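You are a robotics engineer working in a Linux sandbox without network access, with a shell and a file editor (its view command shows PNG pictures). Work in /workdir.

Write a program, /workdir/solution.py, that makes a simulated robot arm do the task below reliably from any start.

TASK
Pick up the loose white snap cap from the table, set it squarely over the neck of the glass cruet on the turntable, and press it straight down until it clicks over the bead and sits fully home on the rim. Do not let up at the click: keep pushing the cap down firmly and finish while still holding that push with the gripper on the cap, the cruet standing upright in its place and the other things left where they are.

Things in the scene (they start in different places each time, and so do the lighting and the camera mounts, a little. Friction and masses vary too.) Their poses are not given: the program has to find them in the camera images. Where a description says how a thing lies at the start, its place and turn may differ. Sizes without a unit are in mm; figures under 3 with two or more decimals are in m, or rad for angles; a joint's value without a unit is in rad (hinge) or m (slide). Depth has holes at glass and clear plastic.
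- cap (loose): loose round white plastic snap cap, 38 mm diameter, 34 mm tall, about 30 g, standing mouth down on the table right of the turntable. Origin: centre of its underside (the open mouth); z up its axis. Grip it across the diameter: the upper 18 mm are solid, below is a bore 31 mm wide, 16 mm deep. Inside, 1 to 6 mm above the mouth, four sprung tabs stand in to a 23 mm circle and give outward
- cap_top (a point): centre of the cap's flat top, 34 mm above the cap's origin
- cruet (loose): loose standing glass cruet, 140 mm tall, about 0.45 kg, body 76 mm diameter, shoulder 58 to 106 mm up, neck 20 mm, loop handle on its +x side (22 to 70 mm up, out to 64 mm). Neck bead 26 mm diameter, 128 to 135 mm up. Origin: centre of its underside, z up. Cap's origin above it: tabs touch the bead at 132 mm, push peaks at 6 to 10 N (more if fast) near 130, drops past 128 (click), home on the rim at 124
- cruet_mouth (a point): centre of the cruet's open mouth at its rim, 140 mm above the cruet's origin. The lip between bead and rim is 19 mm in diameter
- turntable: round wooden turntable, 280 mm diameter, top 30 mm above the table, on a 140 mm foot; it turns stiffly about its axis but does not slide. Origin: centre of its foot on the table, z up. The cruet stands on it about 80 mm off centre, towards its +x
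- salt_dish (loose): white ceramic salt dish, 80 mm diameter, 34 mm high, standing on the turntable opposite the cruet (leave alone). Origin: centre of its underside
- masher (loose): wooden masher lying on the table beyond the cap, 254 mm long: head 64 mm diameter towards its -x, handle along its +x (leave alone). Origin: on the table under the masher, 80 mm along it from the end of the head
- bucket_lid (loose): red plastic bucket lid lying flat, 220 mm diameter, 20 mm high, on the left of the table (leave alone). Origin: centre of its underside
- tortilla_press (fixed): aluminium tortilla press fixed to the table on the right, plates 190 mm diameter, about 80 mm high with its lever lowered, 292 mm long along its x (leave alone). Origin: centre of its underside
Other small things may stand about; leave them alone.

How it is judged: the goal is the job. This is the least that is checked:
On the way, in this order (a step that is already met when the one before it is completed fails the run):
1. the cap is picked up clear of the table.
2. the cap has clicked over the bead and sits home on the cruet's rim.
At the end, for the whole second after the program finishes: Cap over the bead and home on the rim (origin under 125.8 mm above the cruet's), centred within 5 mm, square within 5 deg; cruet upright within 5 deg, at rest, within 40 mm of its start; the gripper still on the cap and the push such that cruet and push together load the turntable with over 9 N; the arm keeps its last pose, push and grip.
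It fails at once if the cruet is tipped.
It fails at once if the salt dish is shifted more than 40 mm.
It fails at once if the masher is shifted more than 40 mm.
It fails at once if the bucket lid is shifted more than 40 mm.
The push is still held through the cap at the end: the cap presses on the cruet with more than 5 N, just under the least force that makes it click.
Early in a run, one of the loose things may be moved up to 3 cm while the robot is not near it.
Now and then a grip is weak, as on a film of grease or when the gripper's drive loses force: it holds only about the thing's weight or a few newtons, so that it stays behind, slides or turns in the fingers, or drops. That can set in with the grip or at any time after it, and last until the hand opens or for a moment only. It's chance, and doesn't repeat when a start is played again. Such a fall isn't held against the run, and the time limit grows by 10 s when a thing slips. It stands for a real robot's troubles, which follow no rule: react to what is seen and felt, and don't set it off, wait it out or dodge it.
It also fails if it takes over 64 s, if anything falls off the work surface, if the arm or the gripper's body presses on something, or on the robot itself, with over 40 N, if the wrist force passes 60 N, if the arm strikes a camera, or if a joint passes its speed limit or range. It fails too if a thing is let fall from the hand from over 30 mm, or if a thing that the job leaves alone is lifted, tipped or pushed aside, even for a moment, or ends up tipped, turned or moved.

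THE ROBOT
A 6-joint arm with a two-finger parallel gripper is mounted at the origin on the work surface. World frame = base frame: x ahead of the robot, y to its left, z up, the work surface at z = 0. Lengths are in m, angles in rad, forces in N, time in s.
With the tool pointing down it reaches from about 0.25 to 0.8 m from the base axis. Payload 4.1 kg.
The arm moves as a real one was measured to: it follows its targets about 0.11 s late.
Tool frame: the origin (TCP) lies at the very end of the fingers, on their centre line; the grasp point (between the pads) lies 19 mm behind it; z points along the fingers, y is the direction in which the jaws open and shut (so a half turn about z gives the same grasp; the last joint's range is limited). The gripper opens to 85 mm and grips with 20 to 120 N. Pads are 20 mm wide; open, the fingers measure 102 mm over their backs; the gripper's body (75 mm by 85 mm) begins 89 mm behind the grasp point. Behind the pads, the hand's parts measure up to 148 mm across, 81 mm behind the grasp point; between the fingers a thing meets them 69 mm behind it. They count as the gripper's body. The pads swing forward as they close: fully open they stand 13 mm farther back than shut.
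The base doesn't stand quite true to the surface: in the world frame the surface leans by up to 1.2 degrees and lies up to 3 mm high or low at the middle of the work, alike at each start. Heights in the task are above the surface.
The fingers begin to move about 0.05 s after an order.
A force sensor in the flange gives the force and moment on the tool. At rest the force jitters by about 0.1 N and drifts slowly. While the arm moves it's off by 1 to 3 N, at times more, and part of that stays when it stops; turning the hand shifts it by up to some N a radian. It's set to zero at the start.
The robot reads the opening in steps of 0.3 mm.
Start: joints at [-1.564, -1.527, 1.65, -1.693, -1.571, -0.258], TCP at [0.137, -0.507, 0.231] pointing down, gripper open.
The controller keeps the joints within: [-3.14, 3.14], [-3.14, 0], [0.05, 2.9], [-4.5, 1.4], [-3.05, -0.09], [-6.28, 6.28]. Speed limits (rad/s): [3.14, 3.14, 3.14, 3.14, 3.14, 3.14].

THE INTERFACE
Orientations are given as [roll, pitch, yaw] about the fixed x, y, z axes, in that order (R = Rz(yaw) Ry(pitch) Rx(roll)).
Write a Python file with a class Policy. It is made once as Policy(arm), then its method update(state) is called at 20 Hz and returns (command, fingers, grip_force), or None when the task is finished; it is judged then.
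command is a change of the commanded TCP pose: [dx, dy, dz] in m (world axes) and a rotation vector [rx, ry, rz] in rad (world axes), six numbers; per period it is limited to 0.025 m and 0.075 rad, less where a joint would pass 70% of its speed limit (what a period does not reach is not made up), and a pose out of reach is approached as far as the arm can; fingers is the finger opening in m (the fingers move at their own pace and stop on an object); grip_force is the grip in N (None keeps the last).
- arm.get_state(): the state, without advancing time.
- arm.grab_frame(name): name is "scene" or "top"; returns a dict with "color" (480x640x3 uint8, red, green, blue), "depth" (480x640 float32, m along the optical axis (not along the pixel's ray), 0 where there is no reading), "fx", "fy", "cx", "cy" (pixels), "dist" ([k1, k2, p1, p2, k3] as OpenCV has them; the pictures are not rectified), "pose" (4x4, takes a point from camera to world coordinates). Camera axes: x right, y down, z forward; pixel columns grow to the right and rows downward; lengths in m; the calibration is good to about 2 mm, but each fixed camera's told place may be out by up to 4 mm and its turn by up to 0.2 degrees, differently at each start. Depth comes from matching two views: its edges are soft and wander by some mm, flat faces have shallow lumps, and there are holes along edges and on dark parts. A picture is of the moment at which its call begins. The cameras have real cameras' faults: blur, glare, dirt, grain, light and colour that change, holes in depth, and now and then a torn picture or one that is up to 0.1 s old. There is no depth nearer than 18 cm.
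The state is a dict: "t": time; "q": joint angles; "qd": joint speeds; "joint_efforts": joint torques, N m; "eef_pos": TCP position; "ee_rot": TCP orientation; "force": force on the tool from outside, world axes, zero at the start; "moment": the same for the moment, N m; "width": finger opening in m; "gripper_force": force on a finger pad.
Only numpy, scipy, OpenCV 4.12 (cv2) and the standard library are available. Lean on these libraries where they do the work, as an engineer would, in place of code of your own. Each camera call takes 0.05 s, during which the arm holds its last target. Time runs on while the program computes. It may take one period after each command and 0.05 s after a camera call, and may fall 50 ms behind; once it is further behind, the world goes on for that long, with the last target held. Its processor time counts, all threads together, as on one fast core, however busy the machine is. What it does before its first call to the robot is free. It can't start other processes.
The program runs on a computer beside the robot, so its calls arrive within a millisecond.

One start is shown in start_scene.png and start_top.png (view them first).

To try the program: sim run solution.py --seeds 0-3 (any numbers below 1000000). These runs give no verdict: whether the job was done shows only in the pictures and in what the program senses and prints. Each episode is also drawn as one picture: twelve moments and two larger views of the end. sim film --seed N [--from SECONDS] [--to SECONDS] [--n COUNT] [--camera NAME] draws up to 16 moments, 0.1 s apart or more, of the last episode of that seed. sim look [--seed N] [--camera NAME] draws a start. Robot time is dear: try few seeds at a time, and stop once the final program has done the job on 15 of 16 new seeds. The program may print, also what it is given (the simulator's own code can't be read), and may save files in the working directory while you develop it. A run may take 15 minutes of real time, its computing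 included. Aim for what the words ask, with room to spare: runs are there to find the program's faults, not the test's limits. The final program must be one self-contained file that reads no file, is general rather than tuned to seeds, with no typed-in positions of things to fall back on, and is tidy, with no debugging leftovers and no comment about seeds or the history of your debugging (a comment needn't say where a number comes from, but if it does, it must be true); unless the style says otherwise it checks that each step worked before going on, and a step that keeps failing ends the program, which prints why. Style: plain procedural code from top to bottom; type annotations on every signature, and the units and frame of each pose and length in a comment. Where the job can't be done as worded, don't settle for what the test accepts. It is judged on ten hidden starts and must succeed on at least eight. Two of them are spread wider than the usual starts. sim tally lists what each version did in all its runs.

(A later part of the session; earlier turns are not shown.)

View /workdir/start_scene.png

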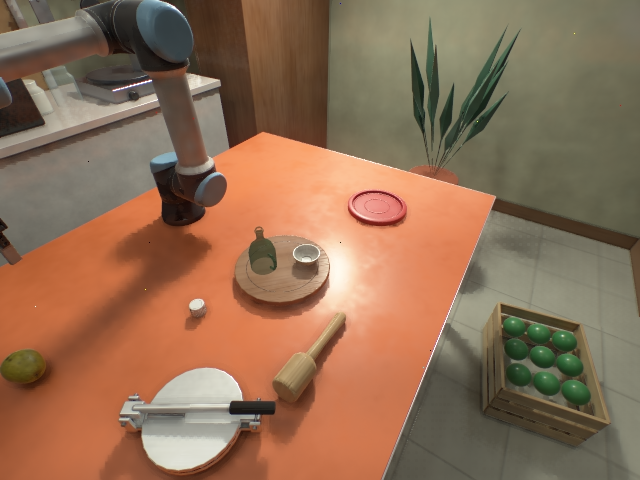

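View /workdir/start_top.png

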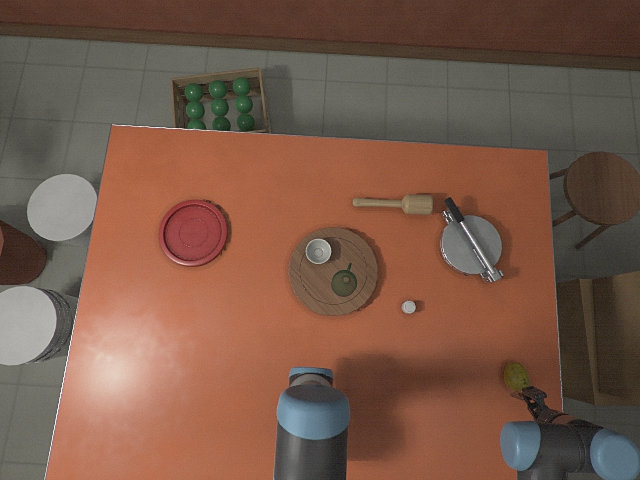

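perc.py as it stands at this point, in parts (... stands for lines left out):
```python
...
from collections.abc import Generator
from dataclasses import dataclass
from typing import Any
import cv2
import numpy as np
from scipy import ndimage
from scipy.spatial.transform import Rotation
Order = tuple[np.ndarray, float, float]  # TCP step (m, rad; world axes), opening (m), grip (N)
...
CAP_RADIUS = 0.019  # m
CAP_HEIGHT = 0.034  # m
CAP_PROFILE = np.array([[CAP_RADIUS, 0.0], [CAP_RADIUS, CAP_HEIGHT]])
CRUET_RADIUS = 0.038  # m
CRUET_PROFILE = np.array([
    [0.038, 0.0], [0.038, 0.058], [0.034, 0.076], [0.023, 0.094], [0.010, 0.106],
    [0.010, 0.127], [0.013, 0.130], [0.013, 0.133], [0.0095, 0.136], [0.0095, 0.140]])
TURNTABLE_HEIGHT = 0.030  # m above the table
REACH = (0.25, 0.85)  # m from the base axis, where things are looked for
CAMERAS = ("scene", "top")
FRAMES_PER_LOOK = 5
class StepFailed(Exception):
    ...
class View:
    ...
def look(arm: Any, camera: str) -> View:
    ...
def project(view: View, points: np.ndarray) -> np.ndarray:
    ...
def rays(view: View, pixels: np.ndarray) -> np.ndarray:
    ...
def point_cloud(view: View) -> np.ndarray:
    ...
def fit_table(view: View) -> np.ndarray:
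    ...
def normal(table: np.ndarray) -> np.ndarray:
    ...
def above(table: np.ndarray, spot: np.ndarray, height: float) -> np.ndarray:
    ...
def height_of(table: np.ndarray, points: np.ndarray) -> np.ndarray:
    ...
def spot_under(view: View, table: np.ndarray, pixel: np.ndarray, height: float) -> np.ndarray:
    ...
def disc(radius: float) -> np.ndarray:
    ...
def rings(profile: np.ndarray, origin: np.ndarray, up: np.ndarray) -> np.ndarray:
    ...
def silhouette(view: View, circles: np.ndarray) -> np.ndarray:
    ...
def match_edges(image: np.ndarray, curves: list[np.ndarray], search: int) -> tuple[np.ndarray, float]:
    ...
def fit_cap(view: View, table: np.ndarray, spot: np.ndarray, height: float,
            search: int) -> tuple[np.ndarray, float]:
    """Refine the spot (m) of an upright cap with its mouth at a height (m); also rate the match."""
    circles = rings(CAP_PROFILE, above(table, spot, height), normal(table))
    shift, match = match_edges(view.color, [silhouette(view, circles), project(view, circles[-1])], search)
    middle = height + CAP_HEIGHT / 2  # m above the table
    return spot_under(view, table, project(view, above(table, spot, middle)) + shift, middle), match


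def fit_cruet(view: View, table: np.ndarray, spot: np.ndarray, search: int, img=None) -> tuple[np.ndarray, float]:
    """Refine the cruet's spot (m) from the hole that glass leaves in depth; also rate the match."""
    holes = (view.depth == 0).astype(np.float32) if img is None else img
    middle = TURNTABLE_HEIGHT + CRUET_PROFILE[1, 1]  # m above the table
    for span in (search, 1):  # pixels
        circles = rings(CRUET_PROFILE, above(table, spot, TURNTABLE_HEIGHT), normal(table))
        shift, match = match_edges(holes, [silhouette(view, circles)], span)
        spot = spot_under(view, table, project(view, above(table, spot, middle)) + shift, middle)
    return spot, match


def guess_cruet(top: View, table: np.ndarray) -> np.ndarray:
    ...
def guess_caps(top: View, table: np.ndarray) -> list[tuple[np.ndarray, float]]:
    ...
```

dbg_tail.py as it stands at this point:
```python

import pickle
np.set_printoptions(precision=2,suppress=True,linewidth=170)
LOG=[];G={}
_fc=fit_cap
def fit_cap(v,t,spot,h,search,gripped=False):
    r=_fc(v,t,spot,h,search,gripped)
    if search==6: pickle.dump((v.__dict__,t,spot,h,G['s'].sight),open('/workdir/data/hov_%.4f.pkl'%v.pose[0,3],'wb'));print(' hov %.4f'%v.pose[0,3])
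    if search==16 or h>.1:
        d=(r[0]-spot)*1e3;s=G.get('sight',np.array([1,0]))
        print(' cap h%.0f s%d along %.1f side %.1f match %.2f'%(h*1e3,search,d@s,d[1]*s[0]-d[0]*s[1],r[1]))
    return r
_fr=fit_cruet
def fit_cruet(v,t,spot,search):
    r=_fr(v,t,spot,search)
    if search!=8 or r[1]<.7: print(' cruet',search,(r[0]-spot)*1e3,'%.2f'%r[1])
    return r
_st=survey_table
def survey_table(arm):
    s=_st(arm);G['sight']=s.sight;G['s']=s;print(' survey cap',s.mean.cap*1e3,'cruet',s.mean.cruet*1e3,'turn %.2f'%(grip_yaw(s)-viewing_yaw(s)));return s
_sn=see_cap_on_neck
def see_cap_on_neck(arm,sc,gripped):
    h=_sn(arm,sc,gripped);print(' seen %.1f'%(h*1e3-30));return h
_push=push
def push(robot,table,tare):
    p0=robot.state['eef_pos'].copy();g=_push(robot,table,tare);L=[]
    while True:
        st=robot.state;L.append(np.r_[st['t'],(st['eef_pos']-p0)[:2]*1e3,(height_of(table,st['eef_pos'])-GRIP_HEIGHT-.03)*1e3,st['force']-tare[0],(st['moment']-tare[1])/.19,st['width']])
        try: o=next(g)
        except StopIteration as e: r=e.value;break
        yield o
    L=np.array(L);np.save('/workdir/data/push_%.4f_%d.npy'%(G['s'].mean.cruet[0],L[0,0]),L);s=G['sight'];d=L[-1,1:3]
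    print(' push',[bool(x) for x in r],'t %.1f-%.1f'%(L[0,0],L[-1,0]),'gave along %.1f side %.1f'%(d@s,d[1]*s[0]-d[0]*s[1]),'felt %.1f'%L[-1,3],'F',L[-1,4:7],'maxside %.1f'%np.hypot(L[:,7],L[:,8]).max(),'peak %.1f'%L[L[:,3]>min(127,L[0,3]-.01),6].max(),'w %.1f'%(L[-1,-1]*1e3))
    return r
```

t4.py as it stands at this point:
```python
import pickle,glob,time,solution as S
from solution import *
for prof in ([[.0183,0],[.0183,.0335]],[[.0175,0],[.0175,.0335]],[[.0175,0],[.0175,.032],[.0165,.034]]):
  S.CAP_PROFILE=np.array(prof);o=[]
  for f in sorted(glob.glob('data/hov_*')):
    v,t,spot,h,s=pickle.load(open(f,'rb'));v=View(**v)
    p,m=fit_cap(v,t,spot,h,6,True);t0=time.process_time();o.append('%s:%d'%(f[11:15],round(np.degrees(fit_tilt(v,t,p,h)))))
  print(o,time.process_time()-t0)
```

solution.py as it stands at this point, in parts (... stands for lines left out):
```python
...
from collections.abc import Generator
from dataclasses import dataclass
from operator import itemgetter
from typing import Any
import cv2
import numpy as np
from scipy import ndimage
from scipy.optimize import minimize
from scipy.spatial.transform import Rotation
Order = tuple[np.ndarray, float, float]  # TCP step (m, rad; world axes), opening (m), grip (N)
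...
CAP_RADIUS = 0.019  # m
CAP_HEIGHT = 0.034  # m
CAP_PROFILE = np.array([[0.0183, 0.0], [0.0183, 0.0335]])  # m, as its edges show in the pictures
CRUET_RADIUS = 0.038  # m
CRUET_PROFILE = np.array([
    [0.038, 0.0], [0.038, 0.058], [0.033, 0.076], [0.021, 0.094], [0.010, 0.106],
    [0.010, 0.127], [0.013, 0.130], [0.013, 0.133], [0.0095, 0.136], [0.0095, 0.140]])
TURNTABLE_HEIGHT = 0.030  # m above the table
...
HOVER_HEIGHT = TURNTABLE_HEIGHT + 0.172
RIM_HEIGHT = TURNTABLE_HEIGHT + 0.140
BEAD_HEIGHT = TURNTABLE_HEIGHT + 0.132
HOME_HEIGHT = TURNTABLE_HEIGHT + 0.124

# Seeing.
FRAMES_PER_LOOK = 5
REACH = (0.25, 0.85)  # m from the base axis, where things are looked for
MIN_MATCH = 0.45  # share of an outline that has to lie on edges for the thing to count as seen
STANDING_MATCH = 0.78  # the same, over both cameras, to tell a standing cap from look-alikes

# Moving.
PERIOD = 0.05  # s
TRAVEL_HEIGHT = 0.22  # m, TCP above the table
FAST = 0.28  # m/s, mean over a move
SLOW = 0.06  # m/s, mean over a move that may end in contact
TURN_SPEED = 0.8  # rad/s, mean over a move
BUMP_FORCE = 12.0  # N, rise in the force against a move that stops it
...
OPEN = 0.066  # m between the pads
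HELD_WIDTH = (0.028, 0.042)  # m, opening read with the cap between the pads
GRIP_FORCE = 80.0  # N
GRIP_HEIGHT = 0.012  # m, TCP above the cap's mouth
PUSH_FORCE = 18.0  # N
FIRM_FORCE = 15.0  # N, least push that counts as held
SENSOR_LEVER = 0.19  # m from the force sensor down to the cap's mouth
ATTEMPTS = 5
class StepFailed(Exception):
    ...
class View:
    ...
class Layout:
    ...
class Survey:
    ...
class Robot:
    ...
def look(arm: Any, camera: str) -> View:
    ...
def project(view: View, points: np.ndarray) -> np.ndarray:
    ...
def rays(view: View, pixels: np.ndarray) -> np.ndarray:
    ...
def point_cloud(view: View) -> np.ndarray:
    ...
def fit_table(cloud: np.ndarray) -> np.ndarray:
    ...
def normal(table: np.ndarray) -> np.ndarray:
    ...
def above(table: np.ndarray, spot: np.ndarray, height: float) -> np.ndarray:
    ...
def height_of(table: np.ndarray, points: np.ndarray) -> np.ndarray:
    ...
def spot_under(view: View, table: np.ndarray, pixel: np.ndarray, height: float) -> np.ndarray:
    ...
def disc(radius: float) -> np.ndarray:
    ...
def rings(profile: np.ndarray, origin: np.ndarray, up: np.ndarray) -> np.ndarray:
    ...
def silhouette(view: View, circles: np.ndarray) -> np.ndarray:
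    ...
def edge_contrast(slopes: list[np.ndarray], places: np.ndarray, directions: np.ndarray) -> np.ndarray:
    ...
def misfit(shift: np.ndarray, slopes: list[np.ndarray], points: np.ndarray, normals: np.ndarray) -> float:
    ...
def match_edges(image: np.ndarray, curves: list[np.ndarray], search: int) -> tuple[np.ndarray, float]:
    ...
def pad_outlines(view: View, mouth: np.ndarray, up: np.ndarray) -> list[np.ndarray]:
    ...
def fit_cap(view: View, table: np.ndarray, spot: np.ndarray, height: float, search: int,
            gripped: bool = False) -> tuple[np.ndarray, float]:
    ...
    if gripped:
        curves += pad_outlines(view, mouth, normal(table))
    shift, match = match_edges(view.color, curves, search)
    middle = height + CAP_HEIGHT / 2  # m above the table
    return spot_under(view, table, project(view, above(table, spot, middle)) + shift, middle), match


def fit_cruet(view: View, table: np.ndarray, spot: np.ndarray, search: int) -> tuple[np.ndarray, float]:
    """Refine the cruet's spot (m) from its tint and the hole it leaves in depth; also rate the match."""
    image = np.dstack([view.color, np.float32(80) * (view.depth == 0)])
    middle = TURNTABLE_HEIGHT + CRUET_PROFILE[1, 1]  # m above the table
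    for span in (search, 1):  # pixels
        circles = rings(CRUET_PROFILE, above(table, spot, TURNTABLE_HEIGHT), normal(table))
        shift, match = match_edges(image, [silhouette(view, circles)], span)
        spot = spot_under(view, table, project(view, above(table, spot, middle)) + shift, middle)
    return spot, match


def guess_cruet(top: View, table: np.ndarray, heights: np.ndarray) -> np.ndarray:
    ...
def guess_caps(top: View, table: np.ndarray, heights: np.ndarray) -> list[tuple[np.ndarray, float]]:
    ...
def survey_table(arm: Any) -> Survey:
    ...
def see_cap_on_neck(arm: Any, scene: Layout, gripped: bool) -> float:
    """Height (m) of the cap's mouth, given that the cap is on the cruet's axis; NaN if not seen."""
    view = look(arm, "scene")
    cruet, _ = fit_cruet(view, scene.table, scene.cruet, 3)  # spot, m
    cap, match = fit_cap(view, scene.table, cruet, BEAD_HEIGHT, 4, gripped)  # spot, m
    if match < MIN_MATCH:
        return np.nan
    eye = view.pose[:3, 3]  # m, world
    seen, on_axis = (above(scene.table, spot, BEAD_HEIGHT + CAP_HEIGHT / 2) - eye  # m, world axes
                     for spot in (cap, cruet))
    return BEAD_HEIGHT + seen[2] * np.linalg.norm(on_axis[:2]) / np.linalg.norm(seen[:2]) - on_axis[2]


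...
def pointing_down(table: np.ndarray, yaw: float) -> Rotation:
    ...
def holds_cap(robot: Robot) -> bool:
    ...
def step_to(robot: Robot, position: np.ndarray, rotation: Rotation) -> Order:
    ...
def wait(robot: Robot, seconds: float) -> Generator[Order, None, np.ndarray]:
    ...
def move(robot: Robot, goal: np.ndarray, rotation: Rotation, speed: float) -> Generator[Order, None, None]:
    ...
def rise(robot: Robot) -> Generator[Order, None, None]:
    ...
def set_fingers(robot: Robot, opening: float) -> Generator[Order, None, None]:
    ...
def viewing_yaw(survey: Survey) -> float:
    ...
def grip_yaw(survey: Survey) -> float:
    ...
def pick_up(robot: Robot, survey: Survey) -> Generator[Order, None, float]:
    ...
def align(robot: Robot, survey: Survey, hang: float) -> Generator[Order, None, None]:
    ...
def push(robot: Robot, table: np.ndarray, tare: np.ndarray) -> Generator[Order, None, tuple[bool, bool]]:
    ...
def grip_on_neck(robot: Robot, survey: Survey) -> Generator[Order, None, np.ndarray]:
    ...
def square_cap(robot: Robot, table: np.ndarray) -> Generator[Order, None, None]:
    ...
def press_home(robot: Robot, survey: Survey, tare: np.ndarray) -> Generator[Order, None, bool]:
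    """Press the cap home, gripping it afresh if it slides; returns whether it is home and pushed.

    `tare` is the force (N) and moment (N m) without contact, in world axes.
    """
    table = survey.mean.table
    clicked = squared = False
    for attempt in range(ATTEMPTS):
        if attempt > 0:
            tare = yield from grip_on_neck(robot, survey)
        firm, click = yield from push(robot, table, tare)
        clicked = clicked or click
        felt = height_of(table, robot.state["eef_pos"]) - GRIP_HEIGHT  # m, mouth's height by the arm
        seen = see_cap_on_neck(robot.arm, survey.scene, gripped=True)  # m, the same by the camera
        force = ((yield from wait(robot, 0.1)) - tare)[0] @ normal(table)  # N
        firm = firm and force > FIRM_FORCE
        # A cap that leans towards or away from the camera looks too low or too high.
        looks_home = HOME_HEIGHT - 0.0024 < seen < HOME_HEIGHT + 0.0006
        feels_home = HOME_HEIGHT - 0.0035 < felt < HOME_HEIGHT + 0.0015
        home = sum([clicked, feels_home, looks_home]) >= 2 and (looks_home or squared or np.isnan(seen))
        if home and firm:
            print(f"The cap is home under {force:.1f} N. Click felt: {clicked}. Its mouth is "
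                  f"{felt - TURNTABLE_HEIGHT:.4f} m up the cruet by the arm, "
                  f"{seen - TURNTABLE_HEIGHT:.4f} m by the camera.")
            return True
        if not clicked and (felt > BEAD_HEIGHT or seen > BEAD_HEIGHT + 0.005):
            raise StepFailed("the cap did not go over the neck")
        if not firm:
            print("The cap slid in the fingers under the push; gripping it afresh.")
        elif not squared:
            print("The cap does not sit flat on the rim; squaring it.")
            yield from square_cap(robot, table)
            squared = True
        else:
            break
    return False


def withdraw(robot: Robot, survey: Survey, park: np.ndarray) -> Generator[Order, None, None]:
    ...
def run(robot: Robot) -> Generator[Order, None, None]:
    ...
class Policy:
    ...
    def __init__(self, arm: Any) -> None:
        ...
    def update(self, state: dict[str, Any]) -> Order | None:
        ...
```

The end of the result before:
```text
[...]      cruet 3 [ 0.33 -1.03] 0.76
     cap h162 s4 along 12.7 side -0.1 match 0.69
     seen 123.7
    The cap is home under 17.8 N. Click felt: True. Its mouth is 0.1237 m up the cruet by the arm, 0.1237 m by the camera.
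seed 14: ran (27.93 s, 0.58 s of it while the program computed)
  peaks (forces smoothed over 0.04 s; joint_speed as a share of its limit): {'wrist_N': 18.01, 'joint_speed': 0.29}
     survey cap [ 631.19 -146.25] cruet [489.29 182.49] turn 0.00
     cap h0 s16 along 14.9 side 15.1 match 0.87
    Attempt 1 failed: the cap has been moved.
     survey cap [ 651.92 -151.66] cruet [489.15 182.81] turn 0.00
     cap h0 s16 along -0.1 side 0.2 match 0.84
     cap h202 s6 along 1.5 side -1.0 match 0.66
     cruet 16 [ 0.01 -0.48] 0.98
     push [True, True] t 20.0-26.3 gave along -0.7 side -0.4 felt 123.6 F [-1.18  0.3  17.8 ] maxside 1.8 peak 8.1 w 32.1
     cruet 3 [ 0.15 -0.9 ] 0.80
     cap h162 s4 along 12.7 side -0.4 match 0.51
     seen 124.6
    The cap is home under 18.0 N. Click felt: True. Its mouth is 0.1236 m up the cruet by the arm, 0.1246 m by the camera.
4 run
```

```bash
cd /workdir; python3 - <<'E'
s=open('solution.py').read()
def rep(a,b,n=1):
    global s
    assert s.count(a)==n,a
    s=s.replace(a,b)
rep("spot: np.ndarray, search: int) -> tuple[np.ndarray, float]:\n    \"\"\"Refine the cruet","spot: np.ndarray, search: int,\n              capped: bool = False) -> tuple[np.ndarray, float]:\n    \"\"\"Refine the cruet")
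rep("        shift, match = match_edges(image, [silhouette(view, circles)], span)\n","""        outline = silhouette(view, circles)
        if capped:
            # The cap hides the neck, so only the rows below the top of the shoulder count.
            shoulder = above(table, spot, TURNTABLE_HEIGHT + 0.100)  # m, world
            outline = outline[outline[:, 1] > project(view, shoulder)[0, 1]]
        shift, match = match_edges(image, [outline], span)
""")
rep("scene.cruet, 3)","scene.cruet, 3, capped=True)")
open('solution.py','w').write(s)
s=open('dbg_tail.py').read()
rep("def fit_cruet(v,t,spot,search):\n    r=_fr(v,t,spot,search)","def fit_cruet(v,t,spot,search,capped=False):\n    r=_fr(v,t,spot,search,capped)")
open('dbg_tail.py','w').write(s)
E
python3 - <<'E'
import pickle,glob,sys
sys.path.insert(0,'/workdir')
from solution import *
o=[]
for f in sorted(glob.glob('data/hov_*')):
    v,t,spot,h,s=pickle.load(open(f,'rb'));v=View(**v);a=fit_cruet(v,t,spot,16)[0];o.append((fit_cruet(v,t,a,3,True)[0]-a)@s*1e3)
print(np.round(o,1))
E
cat solution.py dbg_tail.py > dbg.py; sim run dbg.py --seeds 12-16 | grep -v -e drawn -e printed -e hov -e 's16' -e seen
```

```text
[-2.2 -1.  -1.2 -1.  -0.6 -0.7 -0.6 -1.1 -1.1 -1.  -1.4 -1.3 -1.2 -1.2
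 -1.4 -1.2 -1.2]
seed 12: ran (22.37 s, 0.47 s of it while the program computed)
  peaks (forces smoothed over 0.04 s; joint_speed as a share of its limit): {'wrist_N': 17.85, 'joint_speed': 0.29}
     survey cap [ 382.3  -354.76] cruet [480.65  37.38] turn 0.00
     cap h202 s6 along -0.1 side 2.5 match 0.58
     cruet 16 [-0.17  0.05] 0.95
     push [False, True] t 10.7-16.7 gave along 0.3 side 0.6 felt 116.8 F [-0.52 -0.19 -2.18] maxside 0.9 peak 2.8 w 33.7
     cruet 3 [-2.43  1.69] 0.98
     cap h162 s4 along 13.9 side -0.4 match 0.59
    The cap slid in the fingers under the push; gripping it afresh.
     cruet 3 [-2.57  1.81] 0.96
     cap h162 s4 along 13.0 side -0.1 match 0.78
     push [True, False] t 19.2-20.7 gave along -0.3 side -0.6 felt 122.7 F [ 0.28  0.31 17.98] maxside 2.1 peak 7.6 w 33.2
     cruet 3 [-2.04  1.8 ] 0.96
     cap h162 s4 along 14.3 side -1.5 match 0.56
    The cap is home under 17.8 N. Click felt: True. Its mouth is 0.1227 m up the cruet by the arm, 0.1217 m by the camera.
seed 13: ran (26.3 s, 0.65 s of it while the program computed)
  peaks (forces smoothed over 0.04 s; joint_speed as a share of its limit): {'wrist_N': 18.09, 'joint_speed': 0.29}
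     survey cap [ 462.42 -234.18] cruet [618.84 171.89] turn 0.00
    Attempt 1 failed: the cap has been moved.
     survey cap [ 456.16 -261.22] cruet [618.75 172.13] turn 0.00
     cap h202 s6 along -2.0 side 0.6 match 0.74
     cruet 16 [ 0.37 -0.51] 0.87
     push [True, True] t 18.4-24.6 gave along 0.5 side -0.4 felt 123.7 F [-0.14  0.03 17.81] maxside 1.5 peak 8.0 w 32.6
     cruet 3 [-0.64  0.78] 0.88
     cap h162 s4 along 14.3 side 0.0 match 0.68
    The cap is home under 17.7 N. Click felt: True. Its mouth is 0.1237 m up the cruet by the arm, 0.1226 m by the camera.
seed 14: ran (31.45 s, 0.5 s of it while the program computed)
  peaks (forces smoothed over 0.04 s; joint_speed as a share of its limit): {'wrist_N': 17.59, 'joint_speed': 0.29}
     survey cap [ 631.19 -146.25] cruet [489.29 182.49] turn 0.00
    Attempt 1 failed: the cap has been moved.
     survey cap [ 652.03 -151.7 ] cruet [489.27 182.52] turn 0.00
     cap h202 s6 along 1.5 side -1.0 match 0.69
     cruet 16 [ 0.18 -0.12] 0.98
     push [False, True] t 19.9-25.9 gave along -0.2 side -0.9 felt 117.0 F [-0.78 -0.13 -4.5 ] maxside 1.2 peak 2.3 w 33.2
     cruet 3 [-1.71  2.23] 0.98
     cap h162 s4 along 13.9 side -0.7 match 0.58
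    The cap slid in the fingers under the push; gripping it afresh.
     cruet 3 [-0.88  0.98] 0.98
     cap h162 s4 along 15.6 side 0.3 match 0.80
     push [True, False] t 28.4-29.8 gave along -0.2 side -0.1 felt 123.0 F [-0.73 -0.73 17.91] maxside 1.3 peak 7.4 w 32.4
     cruet 3 [-0.8   1.08] 0.98
     cap h162 s4 along 15.3 side -0.9 match 0.56
    The cap is home under 18.0 N. Click felt: True. Its mouth is 0.1230 m up the cruet by the arm, 0.1230 m by the camera.
seed 15: ran (30.39 s, 0.49 s of it while the program computed)
  peaks (forces smoothed over 0.04 s; joint_speed as a share of its limit): {'wrist_N': 18.2, 'joint_speed': 0.39}
     survey cap [ 447.02 -220.11] cruet [469.5   75.08] turn 0.00
     cap h202 s6 along 0.7 side 0.5 match 0.69
     cruet 16 [-0.41  0.5 ] 0.93
     push [True, True] t 10.7-17.0 gave along 0.9 side -0.7 felt 123.3 F [-0.42 -1.26 17.91] maxside 1.8 peak 7.1 w 32.9
     cruet 3 [ 0.09 -0.2 ] 0.86
     cap h162 s4 along 17.2 side -0.8 match 0.62
    The cap does not sit flat on the rim; squaring it.
     push [True, False] t 21.1-22.4 gave along 0.2 side -0.2 felt 122.0 F [-0.81 -0.63 17.88] maxside 1.2 peak 7.5 w 32.9
     cruet 3 [-0.04 -0.47] 0.90
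     cap h162 s4 along 13.3 side -0.1 match 0.79
     push [True, False] t 27.3-28.7 gave along -0.3 side 0.4 felt 123.7 F [-1.05 -0.23 18.04] maxside 1.6 peak 7.7 w 32.6
     cruet 3 [-0.14 -0.75] 0.90
     cap h162 s4 along 14.8 side -1.3 match 0.60
    The cap is home under 17.8 N. Click felt: True. Its mouth is 0.1237 m up the cruet by the arm, 0.1226 m by the camera.
seed 16: ran (38.13 s, 0.68 s of it while the program computed)
  peaks (forces smoothed over 0.04 s; joint_speed as a share of its limit): {'wrist_N': 18.2, 'joint_speed': 0.39}
     survey cap [ 532.64 -302.12] cruet [588.65  26.68] turn 0.00
    Attempt 1 failed: the cap has been moved.
     survey cap [ 525.56 -319.37] cruet [588.42  26.79] turn 0.00
     cap h202 s6 along 3.2 side -0.4 match 0.69
     cruet 16 [ 0.06 -0.12] 0.84
     push [True, True] t 18.1-24.4 gave along -0.3 side -0.7 felt 123.9 F [ 0.23 -0.34 18.29] maxside 1.8 peak 8.2 w 32.6
     cruet 3 [-1.26  1.92] 0.84
     cap h162 s4 along 15.3 side -1.0 match 0.62
    The cap does not sit flat on the rim; squaring it.
     push [True, False] t 28.5-30.1 gave along -0.6 side -0.2 felt 122.3 F [-0.79  0.25 17.91] maxside 2.1 peak 7.1 w 32.9
     cruet 3 [-1.08  2.26] 0.88
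     cap h162 s4 along 15.1 side 0.2 match 0.72
     push [True, False] t 34.9-36.4 gave along -0.2 side 0.4 felt 120.9 F [-1.05  0.23 17.93] maxside 1.5 peak 5.6 w 32.9
     cruet 3 [-0.92  1.25] 0.79
     cap h162 s4 along 14.0 side -2.0 match 0.53
    The cap is home under 18.0 N. Click felt: True. Its mouth is 0.1209 m up the cruet by the arm, 0.1217 m by the camera.
5 run
```

```bash
cd /workdir; python3 - <<'E'
s=open('solution.py').read()
def rep(a,b,n=1):
    global s
    assert s.count(a)==n,a
    s=s.replace(a,b)
rep("from look-alikes\n","from look-alikes\nSEEN_LOW = 0.0015  # m by which the outline fits read the height of a cap on the neck too low\n")
rep("    return BEAD_HEIGHT + seen[2] * np.linalg.norm(on_axis[:2]) / np.linalg.norm(seen[:2]) - on_axis[2]\n","    stretch = np.linalg.norm(on_axis[:2]) / np.linalg.norm(seen[:2])  # takes the ray to the cruet's axis\n    return BEAD_HEIGHT + stretch * seen[2] - on_axis[2] + SEEN_LOW\n")
rep("        firm, click = yield from push(robot, table, tare)\n","        start = robot.state[\"eef_pos\"]  # m, world\n        firm, click = yield from push(robot, table, tare)\n")
a=s.index("        # A cap that leans");b=s.index("        if home and firm")
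s=s[:a]+'''        looks_home = abs(seen - HOME_HEIGHT) < 0.0014
        feels_home = HOME_HEIGHT - 0.0035 < felt < HOME_HEIGHT + 0.0018
        # A cap that has turned between the pads looks too low or too high. It can only have turned
        # if it has been loose on the neck, or if the hand had to give way along the pads.
        give = robot.rotation.inv().apply(robot.state["eef_pos"] - start)[0]  # m, tool x
        may_lean = attempt > 0 or survey.support == BEAD_HEIGHT or abs(give) > 0.0018
        leans = may_lean and not squared and not looks_home and not np.isnan(seen)
        home = sum([clicked, feels_home, looks_home]) >= 2 and not leans
'''+s[b:]
rep("It can only have turned\n        # if it has been","That is believed only\n        # if it has been")
open('solution.py','w').write(s)
E
. ./inj.sh; inj tilt 0.2 10 | grep -e The -e Giv -e Att; python3 -m pyflakes solution.py 2>&1 | head -3; sim run solution.py --seeds 100-107 | grep -v -e printed -e drawn
```

```text
    The cap is home under 18.0 N. Click felt: True. Its mouth is 0.1246 m up the cruet by the arm, 0.1230 m by the camera.
seed 100: ran (19.18 s, 0.33 s of it while the program computed)
  peaks (forces smoothed over 0.04 s; joint_speed as a share of its limit): {'wrist_N': 17.52, 'joint_speed': 0.26}
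    The cap is home under 18.0 N. Click felt: True. Its mouth is 0.1246 m up the cruet by the arm, 0.1240 m by the camera.
seed 101: ran (27.17 s, 0.57 s of it while the program computed)
  peaks (forces smoothed over 0.04 s; joint_speed as a share of its limit): {'wrist_N': 18.06, 'joint_speed': 0.28}
    Attempt 1 failed: the cap has been moved.
    The cap is home under 17.9 N. Click felt: True. Its mouth is 0.1243 m up the cruet by the arm, 0.1232 m by the camera.
seed 102: ran (25.54 s, 0.84 s of it while the program computed)
  peaks (forces smoothed over 0.04 s; joint_speed as a share of its limit): {'wrist_N': 17.72, 'joint_speed': 0.27}
    Attempt 1 failed: the cap has been moved.
    The cap is home under 17.8 N. Click felt: True. Its mouth is 0.1233 m up the cruet by the arm, 0.1238 m by the camera.
seed 103: ran (25.96 s, 0.56 s of it while the program computed)
  peaks (forces smoothed over 0.04 s; joint_speed as a share of its limit): {'wrist_N': 18.7, 'joint_speed': 0.28}
    Attempt 1 failed: the cap has been moved.
    The cap is home under 18.0 N. Click felt: True. Its mouth is 0.1235 m up the cruet by the arm, 0.1235 m by the camera.
seed 104: ran (18.42 s, 0.42 s of it while the program computed)
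  peaks (forces smoothed over 0.04 s; joint_speed as a share of its limit): {'wrist_N': 17.13, 'joint_speed': 0.28}
    The cap is home under 17.8 N. Click felt: True. Its mouth is 0.1244 m up the cruet by the arm, 0.1243 m by the camera.
seed 105: ran (26.37 s, 0.62 s of it while the program computed)
  peaks (forces smoothed over 0.04 s; joint_speed as a share of its limit): {'wrist_N': 18.29, 'joint_speed': 0.28}
    Attempt 1 failed: the cap has been moved.
    The cap is home under 17.8 N. Click felt: True. Its mouth is 0.1232 m up the cruet by the arm, 0.1233 m by the camera.
seed 106: ran (26.67 s, 0.72 s of it while the program computed)
  peaks (forces smoothed over 0.04 s; joint_speed as a share of its limit): {'wrist_N': 17.41, 'joint_speed': 0.3}
    Attempt 1 failed: the cap has been moved.
    The cap is home under 17.9 N. Click felt: True. Its mouth is 0.1236 m up the cruet by the arm, 0.1231 m by the camera.
seed 107: ran (18.41 s, 0.26 s of it while the program computed)
  peaks (forces smoothed over 0.04 s; joint_speed as a share of its limit): {'wrist_N': 18.33, 'joint_speed': 0.32}
    The cap is home under 18.2 N. Click felt: True. Its mouth is 0.1247 m up the cruet by the arm, 0.1228 m by the camera.
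8 run
```

```bash
cd /workdir; python3 - <<'E'
s=open('solution.py').read()
a=s.index("        # A cap that has turned");b=s.index("        home = sum(")
s=s[:a]+'''        # A cap that has turned between the pads draws the hand along them as it goes on. One that
        # has been loose on the neck may lean too, and then looks too low or too high.
        give = robot.rotation.inv().apply(robot.state["eef_pos"] - start)[0]  # m, tool x
        was_loose = attempt > 0 or survey.support == BEAD_HEIGHT
        leans = not squared and (abs(give) > 0.002 or (was_loose and not looks_home))
'''+s[b:]
s=s.replace("The cap does not sit flat on the rim; squaring it.","The cap may not sit flat on the rim; squaring it.")
open('solution.py','w').write(s)
E
. ./inj.sh; inj tilt 0.2 10 | grep -e The -e Giv -e Att; md5sum solution.py; sim run solution.py --seeds 200-207 | grep -v -e printed -e drawn;  sim run solution.py --seeds 208-215 | grep -v -e printed -e drawn; ls -t pics | head -16
```

```text
    The cap is home under 17.8 N. Click felt: True. Its mouth is 0.1269 m up the cruet by the arm, 0.1233 m by the camera.
0229cbd3d6b85bbe13be6c14cb32362c  solution.py
seed 200: ran (26.87 s, 0.68 s of it while the program computed)
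  peaks (forces smoothed over 0.04 s; joint_speed as a share of its limit): {'wrist_N': 17.52, 'joint_speed': 0.31}
    Attempt 1 failed: the cap has been moved.
    The cap is home under 18.0 N. Click felt: True. Its mouth is 0.1241 m up the cruet by the arm, 0.1247 m by the camera.
seed 201: ran (18.74 s, 0.29 s of it while the program computed)
  peaks (forces smoothed over 0.04 s; joint_speed as a share of its limit): {'wrist_N': 17.84, 'joint_speed': 0.3}
    The cap is home under 17.9 N. Click felt: True. Its mouth is 0.1238 m up the cruet by the arm, 0.1242 m by the camera.
seed 202: ran (18.57 s, 0.37 s of it while the program computed)
  peaks (forces smoothed over 0.04 s; joint_speed as a share of its limit): {'wrist_N': 17.71, 'joint_speed': 0.29}
    The cap is home under 18.1 N. Click felt: True. Its mouth is 0.1243 m up the cruet by the arm, 0.1254 m by the camera.
seed 203: ran (26.93 s, 0.63 s of it while the program computed)
  peaks (forces smoothed over 0.04 s; joint_speed as a share of its limit): {'wrist_N': 17.85, 'joint_speed': 0.29}
    Attempt 1 failed: the cap has been moved.
    The cap is home under 17.8 N. Click felt: True. Its mouth is 0.1233 m up the cruet by the arm, 0.1227 m by the camera.
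seed 204: ran (25.97 s, 0.62 s of it while the program computed)
  peaks (forces smoothed over 0.04 s; joint_speed as a share of its limit): {'wrist_N': 17.9, 'joint_speed': 0.28}
    Attempt 1 failed: the cap has been moved.
    The cap is home under 17.9 N. Click felt: True. Its mouth is 0.1238 m up the cruet by the arm, 0.1237 m by the camera.
seed 205: ran (26.98 s, 0.58 s of it while the program computed)
  peaks (forces smoothed over 0.04 s; joint_speed as a share of its limit): {'wrist_N': 18.21, 'joint_speed': 0.35}
    Attempt 1 failed: the cap has been moved.
    The cap is home under 17.8 N. Click felt: True. Its mouth is 0.1238 m up the cruet by the arm, 0.1241 m by the camera.
seed 206: ran (25.43 s, 0.58 s of it while the program computed)
  peaks (forces smoothed over 0.04 s; joint_speed as a share of its limit): {'wrist_N': 18.37, 'joint_speed': 0.28}
    Attempt 1 failed: the cap has been moved.
    The cap is home under 17.9 N. Click felt: True. Its mouth is 0.1238 m up the cruet by the arm, 0.1238 m by the camera.
seed 207: ran (27.02 s, 0.53 s of it while the program computed)
  peaks (forces smoothed over 0.04 s; joint_speed as a share of its limit): {'wrist_N': 17.92, 'joint_speed': 0.29}
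    Attempt 1 failed: the cap has been moved.
    The cap is home under 18.1 N. Click felt: True. Its mouth is 0.1241 m up the cruet by the arm, 0.1250 m by the camera.
8 run
seed 208: ran (27.06 s, 0.56 s of it while the program computed)
  peaks (forces smoothed over 0.04 s; joint_speed as a share of its limit): {'wrist_N': 17.84, 'joint_speed': 0.3}
    Attempt 1 failed: the cap has been moved.
    The cap is home under 17.7 N. Click felt: True. Its mouth is 0.1238 m up the cruet by the arm, 0.1239 m by the camera.
seed 209: ran (19.25 s, 0.3 s of it while the program computed)
  peaks (forces smoothed over 0.04 s; joint_speed as a share of its limit): {'wrist_N': 18.44, 'joint_speed': 0.28}
    The cap is home under 17.9 N. Click felt: True. Its mouth is 0.1241 m up the cruet by the arm, 0.1239 m by the camera.
seed 210: ran (26.4 s, 0.6 s of it while the program computed)
  peaks (forces smoothed over 0.04 s; joint_speed as a share of its limit): {'wrist_N': 17.24, 'joint_speed': 0.29}
    Attempt 1 failed: the cap has been moved.
    The cap is home under 17.9 N. Click felt: True. Its mouth is 0.1242 m up the cruet by the arm, 0.1233 m by the camera.
seed 211: ran (27.63 s, 0.53 s of it while the program computed)
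  peaks (forces smoothed over 0.04 s; joint_speed as a share of its limit): {'wrist_N': 17.69, 'joint_speed': 0.34}
    Attempt 1 failed: the cap has been moved.
    The cap is home under 17.8 N. Click felt: True. Its mouth is 0.1241 m up the cruet by the arm, 0.1231 m by the camera.
seed 212: ran (18.81 s, 0.36 s of it while the program computed)
  peaks (forces smoothed over 0.04 s; joint_speed as a share of its limit): {'wrist_N': 18.29, 'joint_speed': 0.28}
    The cap is home under 18.0 N. Click felt: True. Its mouth is 0.1241 m up the cruet by the arm, 0.1242 m by the camera.
seed 213: ran (26.52 s, 0.57 s of it while the program computed)
  peaks (forces smoothed over 0.04 s; joint_speed as a share of its limit): {'wrist_N': 17.66, 'joint_speed': 0.28}
    Attempt 1 failed: the cap has been moved.
    The cap is home under 18.1 N. Click felt: True. Its mouth is 0.1238 m up the cruet by the arm, 0.1250 m by the camera.
seed 214: ran (26.78 s, 0.53 s of it while the program computed)
  peaks (forces smoothed over 0.04 s; joint_speed as a share of its limit): {'wrist_N': 18.04, 'joint_speed': 0.26}
    Attempt 1 failed: the cap has been moved.
    The cap is home under 18.2 N. Click felt: True. Its mouth is 0.1239 m up the cruet by the arm, 0.1238 m by the camera.
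seed 215: ran (24.93 s, 0.58 s of it while the program computed)
  peaks (forces smoothed over 0.04 s; joint_speed as a share of its limit): {'wrist_N': 18.55, 'joint_speed': 0.29}
    Attempt 1 failed: the cap has been moved.
    The cap is home under 17.7 N. Click felt: True. Its mouth is 0.1235 m up the cruet by the arm, 0.1224 m by the camera.
8 run
film_84_215.png
film_84_214.png
film_84_213.png
film_84_212.png
film_84_211.png
film_84_210.png
film_84_209.png
film_84_208.png
film_76_207.png
film_76_206.png
film_76_205.png
film_76_204.png
film_76_203.png
film_76_202.png
film_76_201.png
film_76_200.png
```

```bash
cd /workdir; python3 - <<'E'
import numpy as np,glob,os,cv2
np.set_printoptions(precision=2,suppress=True,linewidth=170)
f=max(glob.glob('data/push_*'),key=os.path.getmtime);L=np.load(f);L[:,-1]*=1e3;print(f);print(L[::6])
I=[cv2.imread(glob.glob(f'pics/film_*_{s}.png')[0])[770:1070,780:1080] for s in range(200,216)]
cv2.imwrite('c.png',cv2.resize(np.vstack([np.hstack(I[i:i+4]) for i in range(0,16,4)]),None,fx=1.5,fy=1.5,interpolation=cv2.INTER_CUBIC))
E
. ./inj.sh; inj tilt 0.2 10; sim tally | tail -12
```

View /workdir/c.png

```text
data/push_0.4491_10.npy
[[ 10.58   0.     0.   146.74   0.02   0.08   0.01  -0.08   0.01  -0.01  33.15]
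 [ 10.88   0.01   0.   145.76   0.15  -0.49   0.73   0.04   0.15   0.17  33.15]
 [ 11.18   0.02   0.01 144.26   0.12  -0.19   0.39  -0.05  -0.02   0.04  33.15]
 [ 11.48   0.03   0.01 142.77   0.45  -0.41   0.3    0.13   0.17   0.07  33.15]
 [ 11.78   0.05   0.02 141.27   0.83   0.08   0.03  -0.02   0.02   0.04  33.15]
 [ 12.08   0.06   0.02 139.77   0.83   0.24   0.26  -0.07   0.05  -0.04  33.15]
 [ 12.38   0.11  -0.01 138.3    1.    -0.87   0.59  -0.15  -0.32   0.23  33.15]
 [ 12.68   0.21  -0.05 136.77   0.66  -0.29   0.25   0.11   0.09   0.07  37.78]
 [ 12.98   0.6   -0.36 135.56   1.41  -1.16   1.7   -1.37  -0.72   0.12  32.38]
 [ 13.28   0.98  -1.04 134.61   0.84  -0.7    2.37  -1.27  -0.47   0.04  32.38]
 [ 13.58   1.37  -1.58 133.69   0.15   0.04   6.97   0.17   0.64  -0.1   32.38]
 [ 13.88   1.16  -1.41 132.53   0.24   0.37   8.58   1.     1.04   0.12  32.38]
 [ 14.18   0.55  -0.89 131.29   0.76   0.32   2.3    0.86   0.37   0.03  32.38]
 [ 14.48   0.02  -0.42 129.32   0.66  -0.65  -2.8   -0.85  -0.61  -0.01  32.38]
 [ 14.78   0.4   -0.76 128.12   0.44  -0.08  -0.54  -1.12  -0.79  -0.04  32.38]
 [ 15.08   1.06  -1.43 127.45  -0.25   0.04   7.89  -0.58   0.62   0.02  32.38]
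 [ 15.38   1.2   -1.74 127.02  -0.98   0.58  15.14   0.22   0.91  -0.06  32.38]
 [ 15.68   1.04  -1.72 126.91  -0.4    0.72  17.07   0.08   0.21  -0.    32.38]
 [ 15.98   1.03  -1.71 126.87  -0.42   0.45  17.74   0.04   0.23   0.02  32.38]
 [ 16.28   1.02  -1.71 126.87  -0.23   0.33  17.95   0.17   0.14   0.02  32.38]]
== tilt 0.2
seed 10: ran (30.35 s, 0.4 s of it while the program computed)
  peaks (forces smoothed over 0.04 s; joint_speed as a share of its limit): {'wrist_N': 18.77, 'joint_speed': 0.39}
     survey cap [ 453.09 -292.33] cruet [449.11 -24.96] turn 0.00
     cap h202 s6 along 2.8 side 2.1 match 0.60
     push [True, True] t 10.4-16.9 gave along 3.1 side -0.3 felt 124.6 F [-0.05 -0.13 17.96] maxside 2.1 peak 7.2 w 33.2
     cruet 3 [ 0.59 -1.13] 0.91
     cap h162 s4 along 14.7 side -0.2 match 0.59
     seen 122.8
    The cap may not sit flat on the rim; squaring it.
     push [True, False] t 21.0-22.3 gave along 0.4 side -0.1 felt 123.2 F [-0.2  -0.36 17.93] maxside 1.4 peak 6.0 w 33.2
     cruet 3 [ 0.05 -0.89] 0.90
     cap h162 s4 along 12.8 side 0.4 match 0.89
     seen 124.2
     push [True, False] t 27.2-28.6 gave along -0.4 side 0.4 felt 124.3 F [-0.9   0.42 18.  ] maxside 1.6 peak 7.6 w 32.9
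     cruet 3 [ 0.   -1.11] 0.91
     cap h162 s4 along 12.4 side -0.6 match 0.69
     seen 124.5
    The cap is home under 18.0 N. Click felt: True. Its mouth is 0.1243 m up the cruet by the arm, 0.1245 m by the camera.
seed 10 drawn, picture: /workdir/pics/film_85_10.png
1 run
version 23, inj.py: 1 runs, on seeds 1; peak wrist force 18 N, highest fall 0 mm, largest shift of a thing to be left alone 4 mm
version 24, inj.py: 1 runs, on seeds 10; peak wrist force 18 N, highest fall 0 mm, largest shift of a thing to be left alone 2 mm
version 25, inj.py: 1 runs, on seeds 10; peak wrist force 19 N, highest fall 0 mm, largest shift of a thing to be left alone 3 mm
version 26, inj.py: 1 runs, on seeds 10; peak wrist force 19 N, highest fall 0 mm, largest shift of a thing to be left alone 1 mm
version 27, inj.py: 1 runs, on seeds 10; peak wrist force 19 N, highest fall 0 mm, largest shift of a thing to be left alone 7 mm
version 28, inj.py: 1 runs, on seeds 10; peak wrist force 19 N, highest fall 0 mm, largest shift of a thing to be left alone 3 mm
version 29, dbg.py: 4 runs, on seeds 11-14; peak wrist force 18 N, highest fall 0 mm, largest shift of a thing to be left alone 3 mm
version 30, dbg.py: 5 runs, on seeds 12-16; peak wrist force 18 N, highest fall 0 mm, largest shift of a thing to be left alone 2 mm
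version 31, inj.py: 1 runs, on seeds 10; peak wrist force 18 N, highest fall 0 mm, largest shift of a thing to be left alone 2 mm
version 32, solution.py: 8 runs, on seeds 100-107; peak wrist force 19 N, highest fall 0 mm, largest shift of a thing to be left alone 2 mm
version 33, inj.py: 2 runs, on seeds 10; peak wrist force 19 N, highest fall 0 mm, largest shift of a thing to be left alone 2 mm
version 34, solution.py as it stands: 16 runs, on seeds 200-215; peak wrist force 19 N, highest fall 0 mm, largest shift of a thing to be left alone 2 mm
```

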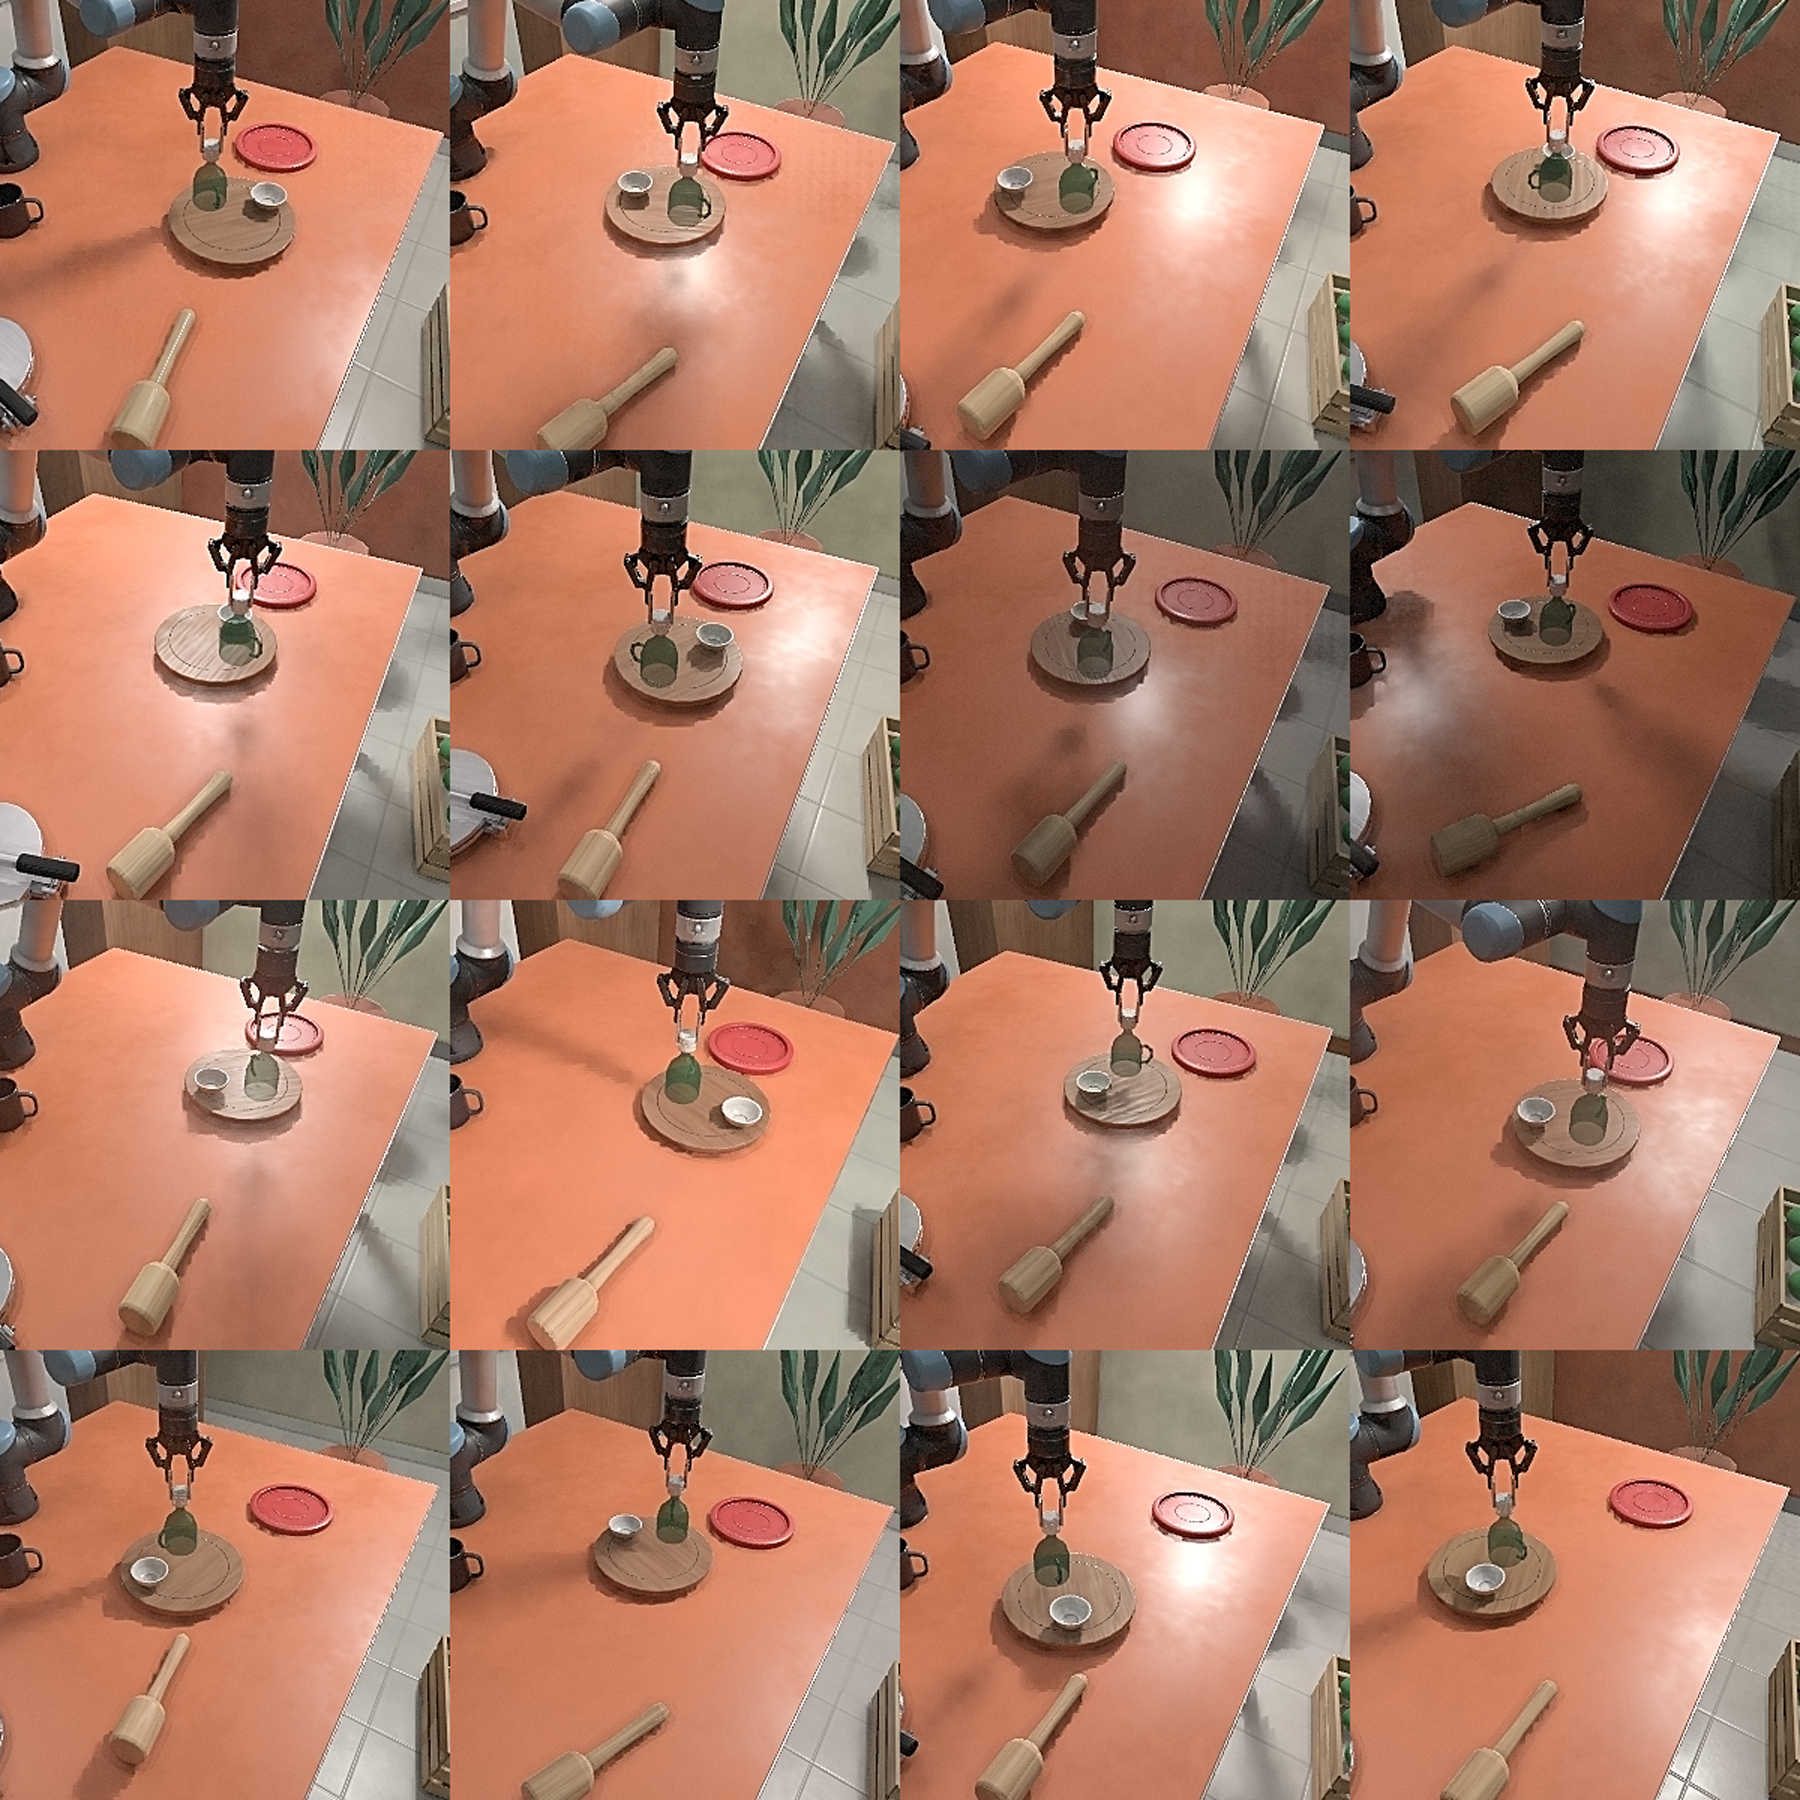

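```bash
cd /workdir; sim tally | cut -c1-190; mkdir -p dev; mv a.py v.py v2.py t?.py exp?.py probe.py perc.py dbg*.py inj* c.png r.png [cdf]_*.png data dev/; rm -rf __pycache__; md5sum solution.py; grep -n -i -e seed -e 'open(' -e pickle solution.py; ls
```

```text
versions 1-22: 43 runs
version 23, inj.py: 1 runs, on seeds 1; peak wrist force 18 N, highest fall 0 mm, largest shift of a thing to be left alone 4 mm
version 24, inj.py: 1 runs, on seeds 10; peak wrist force 18 N, highest fall 0 mm, largest shift of a thing to be left alone 2 mm
version 25, inj.py: 1 runs, on seeds 10; peak wrist force 19 N, highest fall 0 mm, largest shift of a thing to be left alone 3 mm
version 26, inj.py: 1 runs, on seeds 10; peak wrist force 19 N, highest fall 0 mm, largest shift of a thing to be left alone 1 mm
version 27, inj.py: 1 runs, on seeds 10; peak wrist force 19 N, highest fall 0 mm, largest shift of a thing to be left alone 7 mm
version 28, inj.py: 1 runs, on seeds 10; peak wrist force 19 N, highest fall 0 mm, largest shift of a thing to be left alone 3 mm
version 29, dbg.py: 4 runs, on seeds 11-14; peak wrist force 18 N, highest fall 0 mm, largest shift of a thing to be left alone 3 mm
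version 30, dbg.py: 5 runs, on seeds 12-16; peak wrist force 18 N, highest fall 0 mm, largest shift of a thing to be left alone 2 mm
version 31, inj.py: 1 runs, on seeds 10; peak wrist force 18 N, highest fall 0 mm, largest shift of a thing to be left alone 2 mm
version 32, solution.py: 8 runs, on seeds 100-107; peak wrist force 19 N, highest fall 0 mm, largest shift of a thing to be left alone 2 mm
version 33, inj.py: 2 runs, on seeds 10; peak wrist force 19 N, highest fall 0 mm, largest shift of a thing to be left alone 2 mm
version 34, solution.py as it stands: 16 runs, on seeds 200-215; peak wrist force 19 N, highest fall 0 mm, largest shift of a thing to be left alone 2 mm
0229cbd3d6b85bbe13be6c14cb32362c  solution.py
dev
pics
solution.py
start_scene.png
start_top.png
```

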